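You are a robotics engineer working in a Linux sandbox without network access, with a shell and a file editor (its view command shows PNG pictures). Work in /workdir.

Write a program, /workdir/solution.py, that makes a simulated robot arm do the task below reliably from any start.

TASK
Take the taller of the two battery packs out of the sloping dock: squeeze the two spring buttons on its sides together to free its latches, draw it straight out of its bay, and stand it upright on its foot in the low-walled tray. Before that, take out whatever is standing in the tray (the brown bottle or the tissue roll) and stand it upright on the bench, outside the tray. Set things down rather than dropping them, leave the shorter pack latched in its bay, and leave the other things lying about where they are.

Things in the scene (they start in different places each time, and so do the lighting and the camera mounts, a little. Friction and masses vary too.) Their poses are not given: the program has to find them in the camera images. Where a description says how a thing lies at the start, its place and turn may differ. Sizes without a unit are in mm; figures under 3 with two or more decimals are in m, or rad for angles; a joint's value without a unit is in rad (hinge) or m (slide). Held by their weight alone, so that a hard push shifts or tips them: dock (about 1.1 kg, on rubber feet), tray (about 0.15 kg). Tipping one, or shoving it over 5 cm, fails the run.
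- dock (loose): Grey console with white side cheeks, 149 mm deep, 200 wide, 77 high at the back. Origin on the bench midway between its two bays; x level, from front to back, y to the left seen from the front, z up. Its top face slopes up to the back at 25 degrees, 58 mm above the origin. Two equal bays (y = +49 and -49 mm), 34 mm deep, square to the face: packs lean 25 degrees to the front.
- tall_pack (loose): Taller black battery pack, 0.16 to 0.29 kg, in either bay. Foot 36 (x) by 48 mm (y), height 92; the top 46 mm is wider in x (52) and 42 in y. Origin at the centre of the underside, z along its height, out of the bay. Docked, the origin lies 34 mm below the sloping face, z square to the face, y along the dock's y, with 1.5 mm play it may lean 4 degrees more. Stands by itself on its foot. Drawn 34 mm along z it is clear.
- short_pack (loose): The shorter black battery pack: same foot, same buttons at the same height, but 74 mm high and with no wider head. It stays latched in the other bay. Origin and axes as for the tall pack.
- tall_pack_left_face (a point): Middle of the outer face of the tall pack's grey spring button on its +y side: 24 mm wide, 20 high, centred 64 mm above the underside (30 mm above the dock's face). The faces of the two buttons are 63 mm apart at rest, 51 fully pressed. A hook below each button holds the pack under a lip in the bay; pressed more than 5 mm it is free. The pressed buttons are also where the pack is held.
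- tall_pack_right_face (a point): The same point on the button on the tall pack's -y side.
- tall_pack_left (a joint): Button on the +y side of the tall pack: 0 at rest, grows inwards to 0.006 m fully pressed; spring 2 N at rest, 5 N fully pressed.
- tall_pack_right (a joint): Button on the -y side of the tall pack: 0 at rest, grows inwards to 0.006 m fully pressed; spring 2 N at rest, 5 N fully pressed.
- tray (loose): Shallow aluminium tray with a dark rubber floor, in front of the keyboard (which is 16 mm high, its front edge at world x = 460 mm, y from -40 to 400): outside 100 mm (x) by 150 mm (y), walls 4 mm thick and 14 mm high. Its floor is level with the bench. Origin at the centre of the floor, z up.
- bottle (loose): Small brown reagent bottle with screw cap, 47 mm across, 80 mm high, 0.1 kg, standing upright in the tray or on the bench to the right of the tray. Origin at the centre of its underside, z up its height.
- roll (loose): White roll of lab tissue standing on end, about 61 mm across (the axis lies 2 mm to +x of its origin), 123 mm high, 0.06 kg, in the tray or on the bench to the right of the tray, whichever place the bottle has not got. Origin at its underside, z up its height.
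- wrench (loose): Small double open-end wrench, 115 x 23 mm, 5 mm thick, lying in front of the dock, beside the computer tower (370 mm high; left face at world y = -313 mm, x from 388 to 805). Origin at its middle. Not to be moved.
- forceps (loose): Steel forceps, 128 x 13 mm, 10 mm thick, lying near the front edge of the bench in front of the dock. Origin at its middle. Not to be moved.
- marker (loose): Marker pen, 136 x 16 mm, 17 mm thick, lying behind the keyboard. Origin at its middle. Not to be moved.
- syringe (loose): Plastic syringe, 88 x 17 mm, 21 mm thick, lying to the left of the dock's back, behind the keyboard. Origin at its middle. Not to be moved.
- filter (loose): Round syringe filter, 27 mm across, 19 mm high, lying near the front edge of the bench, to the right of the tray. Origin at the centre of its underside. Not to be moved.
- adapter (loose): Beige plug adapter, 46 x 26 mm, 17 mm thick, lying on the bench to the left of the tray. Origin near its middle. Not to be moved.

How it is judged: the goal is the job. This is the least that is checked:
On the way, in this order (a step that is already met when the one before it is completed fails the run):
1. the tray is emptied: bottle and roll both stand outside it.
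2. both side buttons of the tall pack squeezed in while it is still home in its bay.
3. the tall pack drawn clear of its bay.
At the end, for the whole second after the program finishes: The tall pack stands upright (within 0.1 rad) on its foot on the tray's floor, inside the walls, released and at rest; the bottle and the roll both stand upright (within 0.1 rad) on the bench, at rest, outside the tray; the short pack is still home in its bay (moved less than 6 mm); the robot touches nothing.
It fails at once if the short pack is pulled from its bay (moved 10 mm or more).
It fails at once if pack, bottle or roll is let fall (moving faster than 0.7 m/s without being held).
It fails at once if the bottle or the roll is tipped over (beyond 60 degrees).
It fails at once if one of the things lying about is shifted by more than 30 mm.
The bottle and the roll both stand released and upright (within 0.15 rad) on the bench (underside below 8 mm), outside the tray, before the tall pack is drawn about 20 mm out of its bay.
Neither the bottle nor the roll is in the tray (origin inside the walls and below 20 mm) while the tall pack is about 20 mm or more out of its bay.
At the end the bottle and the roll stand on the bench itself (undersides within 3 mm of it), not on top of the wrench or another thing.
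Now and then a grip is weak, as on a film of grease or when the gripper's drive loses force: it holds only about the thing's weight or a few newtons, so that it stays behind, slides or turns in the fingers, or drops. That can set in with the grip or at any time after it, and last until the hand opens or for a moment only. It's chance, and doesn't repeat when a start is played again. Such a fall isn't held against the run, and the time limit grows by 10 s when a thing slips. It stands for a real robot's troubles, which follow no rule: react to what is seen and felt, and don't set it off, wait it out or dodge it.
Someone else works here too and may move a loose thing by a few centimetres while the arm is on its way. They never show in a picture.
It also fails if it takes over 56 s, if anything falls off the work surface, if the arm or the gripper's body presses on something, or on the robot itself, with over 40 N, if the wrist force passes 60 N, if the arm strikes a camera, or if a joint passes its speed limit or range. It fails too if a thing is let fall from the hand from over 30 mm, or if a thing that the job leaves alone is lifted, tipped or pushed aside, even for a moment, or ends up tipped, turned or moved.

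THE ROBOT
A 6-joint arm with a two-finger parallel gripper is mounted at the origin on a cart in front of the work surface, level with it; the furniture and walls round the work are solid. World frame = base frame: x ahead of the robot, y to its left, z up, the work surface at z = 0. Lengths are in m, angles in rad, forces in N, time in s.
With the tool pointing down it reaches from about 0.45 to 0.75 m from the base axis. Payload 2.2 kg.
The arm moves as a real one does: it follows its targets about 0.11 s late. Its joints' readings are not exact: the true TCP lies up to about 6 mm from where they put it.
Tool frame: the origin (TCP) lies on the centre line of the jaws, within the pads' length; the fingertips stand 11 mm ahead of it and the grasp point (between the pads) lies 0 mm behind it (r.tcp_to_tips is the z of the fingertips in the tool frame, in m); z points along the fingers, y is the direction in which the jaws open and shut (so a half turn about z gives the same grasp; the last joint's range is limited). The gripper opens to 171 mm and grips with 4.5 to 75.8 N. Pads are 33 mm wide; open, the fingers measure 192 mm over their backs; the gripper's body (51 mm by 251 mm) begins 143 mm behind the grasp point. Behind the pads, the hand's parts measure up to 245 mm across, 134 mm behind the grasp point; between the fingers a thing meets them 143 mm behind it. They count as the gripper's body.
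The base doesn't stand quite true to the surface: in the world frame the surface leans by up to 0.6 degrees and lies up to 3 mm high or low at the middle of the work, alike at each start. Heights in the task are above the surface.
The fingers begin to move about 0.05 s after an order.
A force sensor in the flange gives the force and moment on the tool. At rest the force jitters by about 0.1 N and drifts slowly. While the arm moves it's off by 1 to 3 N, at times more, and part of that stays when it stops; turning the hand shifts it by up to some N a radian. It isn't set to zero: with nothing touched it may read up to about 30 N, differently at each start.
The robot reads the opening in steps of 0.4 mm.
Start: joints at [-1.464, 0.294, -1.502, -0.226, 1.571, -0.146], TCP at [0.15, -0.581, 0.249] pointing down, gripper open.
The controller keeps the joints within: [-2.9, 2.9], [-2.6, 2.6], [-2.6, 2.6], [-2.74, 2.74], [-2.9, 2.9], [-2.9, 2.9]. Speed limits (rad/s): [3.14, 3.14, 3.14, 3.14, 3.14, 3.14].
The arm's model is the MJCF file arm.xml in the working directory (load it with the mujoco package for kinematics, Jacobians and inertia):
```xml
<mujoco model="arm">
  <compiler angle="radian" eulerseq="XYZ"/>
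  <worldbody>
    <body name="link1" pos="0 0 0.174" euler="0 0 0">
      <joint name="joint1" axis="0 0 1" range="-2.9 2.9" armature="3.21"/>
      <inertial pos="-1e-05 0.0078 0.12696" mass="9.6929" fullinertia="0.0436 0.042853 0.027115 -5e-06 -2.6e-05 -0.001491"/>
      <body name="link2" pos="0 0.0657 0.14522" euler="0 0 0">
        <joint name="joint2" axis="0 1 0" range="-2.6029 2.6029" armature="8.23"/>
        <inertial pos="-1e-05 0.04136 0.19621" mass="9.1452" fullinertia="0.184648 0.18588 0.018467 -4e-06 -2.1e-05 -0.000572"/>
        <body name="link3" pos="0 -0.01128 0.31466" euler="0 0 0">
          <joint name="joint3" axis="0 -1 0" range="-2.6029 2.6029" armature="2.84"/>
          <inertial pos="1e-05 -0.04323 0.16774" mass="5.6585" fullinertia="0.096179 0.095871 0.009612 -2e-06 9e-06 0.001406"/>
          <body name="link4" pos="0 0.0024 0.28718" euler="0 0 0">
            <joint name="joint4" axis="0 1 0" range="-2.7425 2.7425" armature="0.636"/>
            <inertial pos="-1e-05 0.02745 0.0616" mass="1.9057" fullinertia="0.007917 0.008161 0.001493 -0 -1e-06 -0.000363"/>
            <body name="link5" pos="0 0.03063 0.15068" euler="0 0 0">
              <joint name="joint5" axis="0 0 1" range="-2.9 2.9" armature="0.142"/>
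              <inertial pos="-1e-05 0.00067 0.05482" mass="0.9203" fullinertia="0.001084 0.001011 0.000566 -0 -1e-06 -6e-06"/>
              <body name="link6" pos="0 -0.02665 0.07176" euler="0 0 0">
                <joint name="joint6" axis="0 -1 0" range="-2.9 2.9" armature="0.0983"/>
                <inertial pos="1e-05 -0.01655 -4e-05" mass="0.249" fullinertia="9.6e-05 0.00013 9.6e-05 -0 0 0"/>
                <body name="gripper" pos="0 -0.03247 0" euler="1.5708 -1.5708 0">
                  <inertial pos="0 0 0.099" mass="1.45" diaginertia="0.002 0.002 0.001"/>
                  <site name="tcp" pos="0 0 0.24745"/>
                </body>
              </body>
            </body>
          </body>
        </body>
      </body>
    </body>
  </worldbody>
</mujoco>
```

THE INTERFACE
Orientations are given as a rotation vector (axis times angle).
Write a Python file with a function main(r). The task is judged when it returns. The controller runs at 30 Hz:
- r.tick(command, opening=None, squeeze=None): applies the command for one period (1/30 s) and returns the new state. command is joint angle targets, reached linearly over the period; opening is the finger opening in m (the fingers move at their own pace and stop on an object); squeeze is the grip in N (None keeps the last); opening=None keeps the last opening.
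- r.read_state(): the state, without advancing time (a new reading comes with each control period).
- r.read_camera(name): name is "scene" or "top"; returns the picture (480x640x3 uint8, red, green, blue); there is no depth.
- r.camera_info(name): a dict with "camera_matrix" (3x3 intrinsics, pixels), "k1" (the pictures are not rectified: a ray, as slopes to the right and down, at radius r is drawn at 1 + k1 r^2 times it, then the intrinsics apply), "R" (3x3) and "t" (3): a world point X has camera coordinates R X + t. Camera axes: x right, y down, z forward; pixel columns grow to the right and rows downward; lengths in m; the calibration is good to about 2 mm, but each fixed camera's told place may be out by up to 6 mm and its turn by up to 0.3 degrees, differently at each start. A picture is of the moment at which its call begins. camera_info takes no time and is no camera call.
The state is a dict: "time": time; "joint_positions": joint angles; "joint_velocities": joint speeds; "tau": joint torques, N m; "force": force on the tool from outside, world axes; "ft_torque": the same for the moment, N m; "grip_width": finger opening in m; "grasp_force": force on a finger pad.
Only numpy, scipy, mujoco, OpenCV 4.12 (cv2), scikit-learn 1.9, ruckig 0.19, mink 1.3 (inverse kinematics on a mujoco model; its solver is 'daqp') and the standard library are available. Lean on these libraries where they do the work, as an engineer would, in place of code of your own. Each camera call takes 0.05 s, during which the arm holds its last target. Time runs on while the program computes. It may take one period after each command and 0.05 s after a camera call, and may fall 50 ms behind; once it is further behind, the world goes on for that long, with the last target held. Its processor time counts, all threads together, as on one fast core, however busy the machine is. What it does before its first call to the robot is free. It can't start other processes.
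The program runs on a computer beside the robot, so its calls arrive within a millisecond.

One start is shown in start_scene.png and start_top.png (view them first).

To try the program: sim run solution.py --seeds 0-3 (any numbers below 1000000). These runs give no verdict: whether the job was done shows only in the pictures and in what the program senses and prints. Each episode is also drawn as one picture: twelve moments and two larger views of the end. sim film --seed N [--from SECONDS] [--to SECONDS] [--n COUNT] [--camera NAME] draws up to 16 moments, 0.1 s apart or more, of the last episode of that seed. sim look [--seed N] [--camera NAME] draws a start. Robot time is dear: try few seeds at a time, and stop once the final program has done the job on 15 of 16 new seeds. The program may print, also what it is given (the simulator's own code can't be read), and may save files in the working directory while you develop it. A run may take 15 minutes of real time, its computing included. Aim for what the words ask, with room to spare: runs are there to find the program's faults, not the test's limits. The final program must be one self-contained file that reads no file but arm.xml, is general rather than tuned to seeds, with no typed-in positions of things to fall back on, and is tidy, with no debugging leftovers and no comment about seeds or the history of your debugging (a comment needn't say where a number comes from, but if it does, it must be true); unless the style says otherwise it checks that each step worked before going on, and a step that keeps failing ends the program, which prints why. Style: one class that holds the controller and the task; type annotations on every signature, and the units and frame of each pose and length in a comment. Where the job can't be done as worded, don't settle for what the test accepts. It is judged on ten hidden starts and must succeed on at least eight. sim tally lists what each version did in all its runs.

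View /workdir/start_scene.png

View /workdir/start_top.png

```bash
cd /workdir; ls -la; sim --help; cat arm.xml | head -5; nproc; python -V
```

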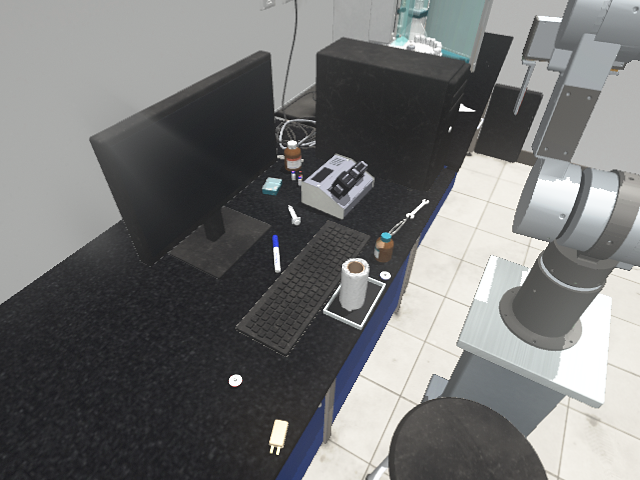

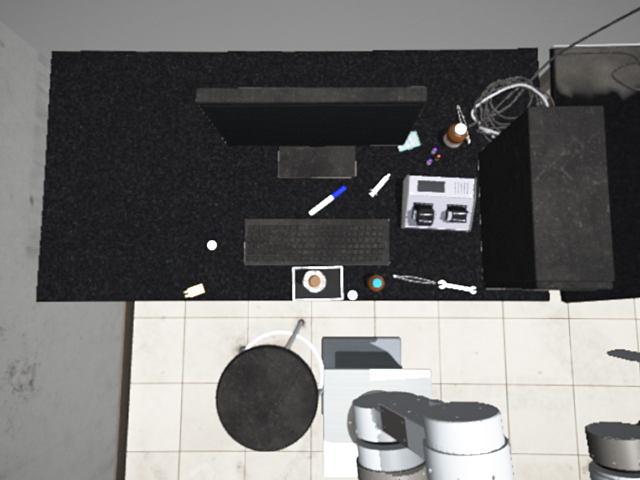

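```text
total 820
drwxr-xr-x  3 agent agent   4096 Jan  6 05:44 .
drwxr-xr-x 23 root  root    4096 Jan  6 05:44 ..
-rw-r--r--  1 agent agent   2104 Jan  1  1970 arm.xml
drwxr-xr-x  2 agent agent   4096 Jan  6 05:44 pics
-rw-r--r--  1 agent agent 410637 Jan  1  1970 start_scene.png
-rw-r--r--  1 agent agent 407564 Jan  1  1970 start_top.png
usage: sim [-h] {run,look,film,tally} ...

positional arguments:
  {run,look,film,tally}

options:
  -h, --help            show this help message and exit
<mujoco model="arm">
  <compiler angle="radian" eulerseq="XYZ"/>
  <worldbody>
    <body name="link1" pos="0 0 0.174" euler="0 0 0">
      <joint name="joint1" axis="0 0 1" range="-2.9 2.9" armature="3.21"/>
4
Python 3.13.15
```

```bash
cd /workdir; for c in run look film tally; do sim $c --help; done; ls pics; sim tally; pip list 2>/dev/null
```

```text
usage: sim run [-h] [--seeds SEEDS] [--film] program

positional arguments:
  program

options:
  -h, --help     show this help message and exit
  --seeds SEEDS
  --film
usage: sim look [-h] [--seed SEED] [--camera CAMERA]

options:
  -h, --help       show this help message and exit
  --seed SEED
  --camera CAMERA
usage: sim film [-h] [--seed SEED] [--from START] [--to STOP] [--n N]
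                [--camera CAMERA]

options:
  -h, --help       show this help message and exit
  --seed SEED
  --from START
  --to STOP
  --n N
  --camera CAMERA
usage: sim tally [-h] [program]

positional arguments:
  program

options:
  -h, --help  show this help message and exit
no runs yet
```

```bash
cd /workdir; mkdir -p data; cat > grab.py <<'E'
import numpy as np, pickle, time, os, glob
def main(r):
    d={}
    for n in ("scene","top"):
        d[n]=[r.read_camera(n) for _ in range(3)]
        d[n+"_info"]=r.camera_info(n)
    d["state"]=r.read_state()
    k=len(glob.glob("data/g*.pkl"))
    pickle.dump(d,open(f"data/g{k:03d}.pkl","wb"))
    print(k,d["scene_info"],d["top_info"],d["state"],r.tcp_to_tips,[a for a in dir(r) if a[0]!='_'])
E
time sim run grab.py --seeds 0-1; ls data pics; time sim look --seed 2; sim look --seed 2 --camera top
```

```text
seed 0: ran (1.6 s)
  peaks (forces smoothed over 0.04 s; joint_speed as a share of its limit): {'wrist_N': 0.11, 'joint_speed': 0.0}
  printed:
    1 {'camera_matrix': array([[406.50579181,   0.        , 313.91550684],
           [  0.        , 406.50579181, 246.60592917],
           [  0.        ,   0.        ,   1.        ]]), 'k1': -0.005642564783072294, 'R': array([[-0.89552354, -0.44464599, -0.01809799],
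           [-0.29824614,  0.62986209, -0.71716315],
           [ 0.33028296, -0.63683882, -0.69667028]]), 't': array([0.51296942, 0.12353944, 0.95604621])} {'camera_matrix': array([[456.63428252,   0.        , 323.75744452],
           [  0.        , 456.63428252, 237.664894  ],
           [  0.        ,   0.        ,   1.        ]]), 'k1': 0.0355496371667291, 'R': array([[ 0.00263782, -0.99993953,  0.01067597],
           [-0.99458354, -0.0037327 , -0.10387323],
           [ 0.1039068 , -0.01034415, -0.99453325]]), 't': array([0.15706516, 0.54610163, 1.3374108 ])} {'time': 0.3, 'joint_positions': array([-1.46431835,  0.29430899, -1.51239904, -0.2203296 ,  1.57092   ,
           -0.14630021]), 'joint_velocities': array([-0.00157956,  0.00363657, -0.00063343, -0.00171502, -0.00172355,
            0.00011345]), 'tau': array([ 4.67370738e-02, -4.67448399e+01,  2.78452907e+01, -6.13328628e+00,
            3.77168028e-02, -1.01323294e-02]), 'force': array([  4.3812573 ,   8.11345724, -14.0468355 ]), 'ft_torque': array([ 0.27596835, -0.01257451,  0.06626308]), 'grasp_force': 0.0, 'grip_width': 0.17123400000000003} 0.011 ['IKError', 'camera_info', 'read_camera', 'read_state', 'tcp_to_tips', 'tick']
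seed 1: ran (1.6 s)
  peaks (forces smoothed over 0.04 s; joint_speed as a share of its limit): {'wrist_N': 0.11, 'joint_speed': 0.0}
  printed:
    0 {'camera_matrix': array([[406.50579181,   0.        , 313.91550684],
           [  0.        , 406.50579181, 246.60592917],
           [  0.        ,   0.        ,   1.        ]]), 'k1': -0.005642564783072294, 'R': array([[-0.8686025 , -0.49549483, -0.00381815],
           [-0.3441401 ,  0.60878574, -0.71480592],
           [ 0.35650708, -0.61956823, -0.69931246]]), 't': array([0.55896976, 0.14221931, 0.94767124])} {'camera_matrix': array([[456.63428252,   0.        , 323.75744452],
           [  0.        , 456.63428252, 237.664894  ],
           [  0.        ,   0.        ,   1.        ]]), 'k1': 0.0355496371667291, 'R': array([[-0.01931311, -0.99971635,  0.01393665],
           [-0.99665671,  0.01814345, -0.0796632 ],
           [ 0.07938774, -0.0154286 , -0.99672441]]), 't': array([0.15070325, 0.50926389, 1.34670052])} {'time': 0.3, 'joint_positions': array([-1.46432497,  0.29431095, -1.51239835, -0.22033284,  1.57092081,
           -0.14629463]), 'joint_velocities': array([-4.96238138e-03,  1.90076590e-03,  3.21803538e-03, -7.80378175e-04,
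            3.79139683e-04, -3.23367676e-05]), 'tau': array([ 9.69418127e-02, -4.67105863e+01,  2.77883212e+01, -6.28426084e+00,
           -3.31148339e-02, -6.12346994e-02]), 'force': array([ 0.84596029, -8.46600663, -3.56153809]), 'ft_torque': array([ 0.01057502, -0.00746792,  0.01377958]), 'grasp_force': 0.0, 'grip_width': 0.17123400000000003} 0.011 ['IKError', 'camera_info', 'read_camera', 'read_state', 'tcp_to_tips', 'tick']
2 run
data:
g000.pkl
g001.pkl

pics:
picture: /workdir/pics/look_1.png
picture: /workdir/pics/look_2.png

real	0m11.377s
user	0m0.033s
sys	0m0.012s

real	0m3.754s
user	0m0.042s
sys	0m0.013s
```

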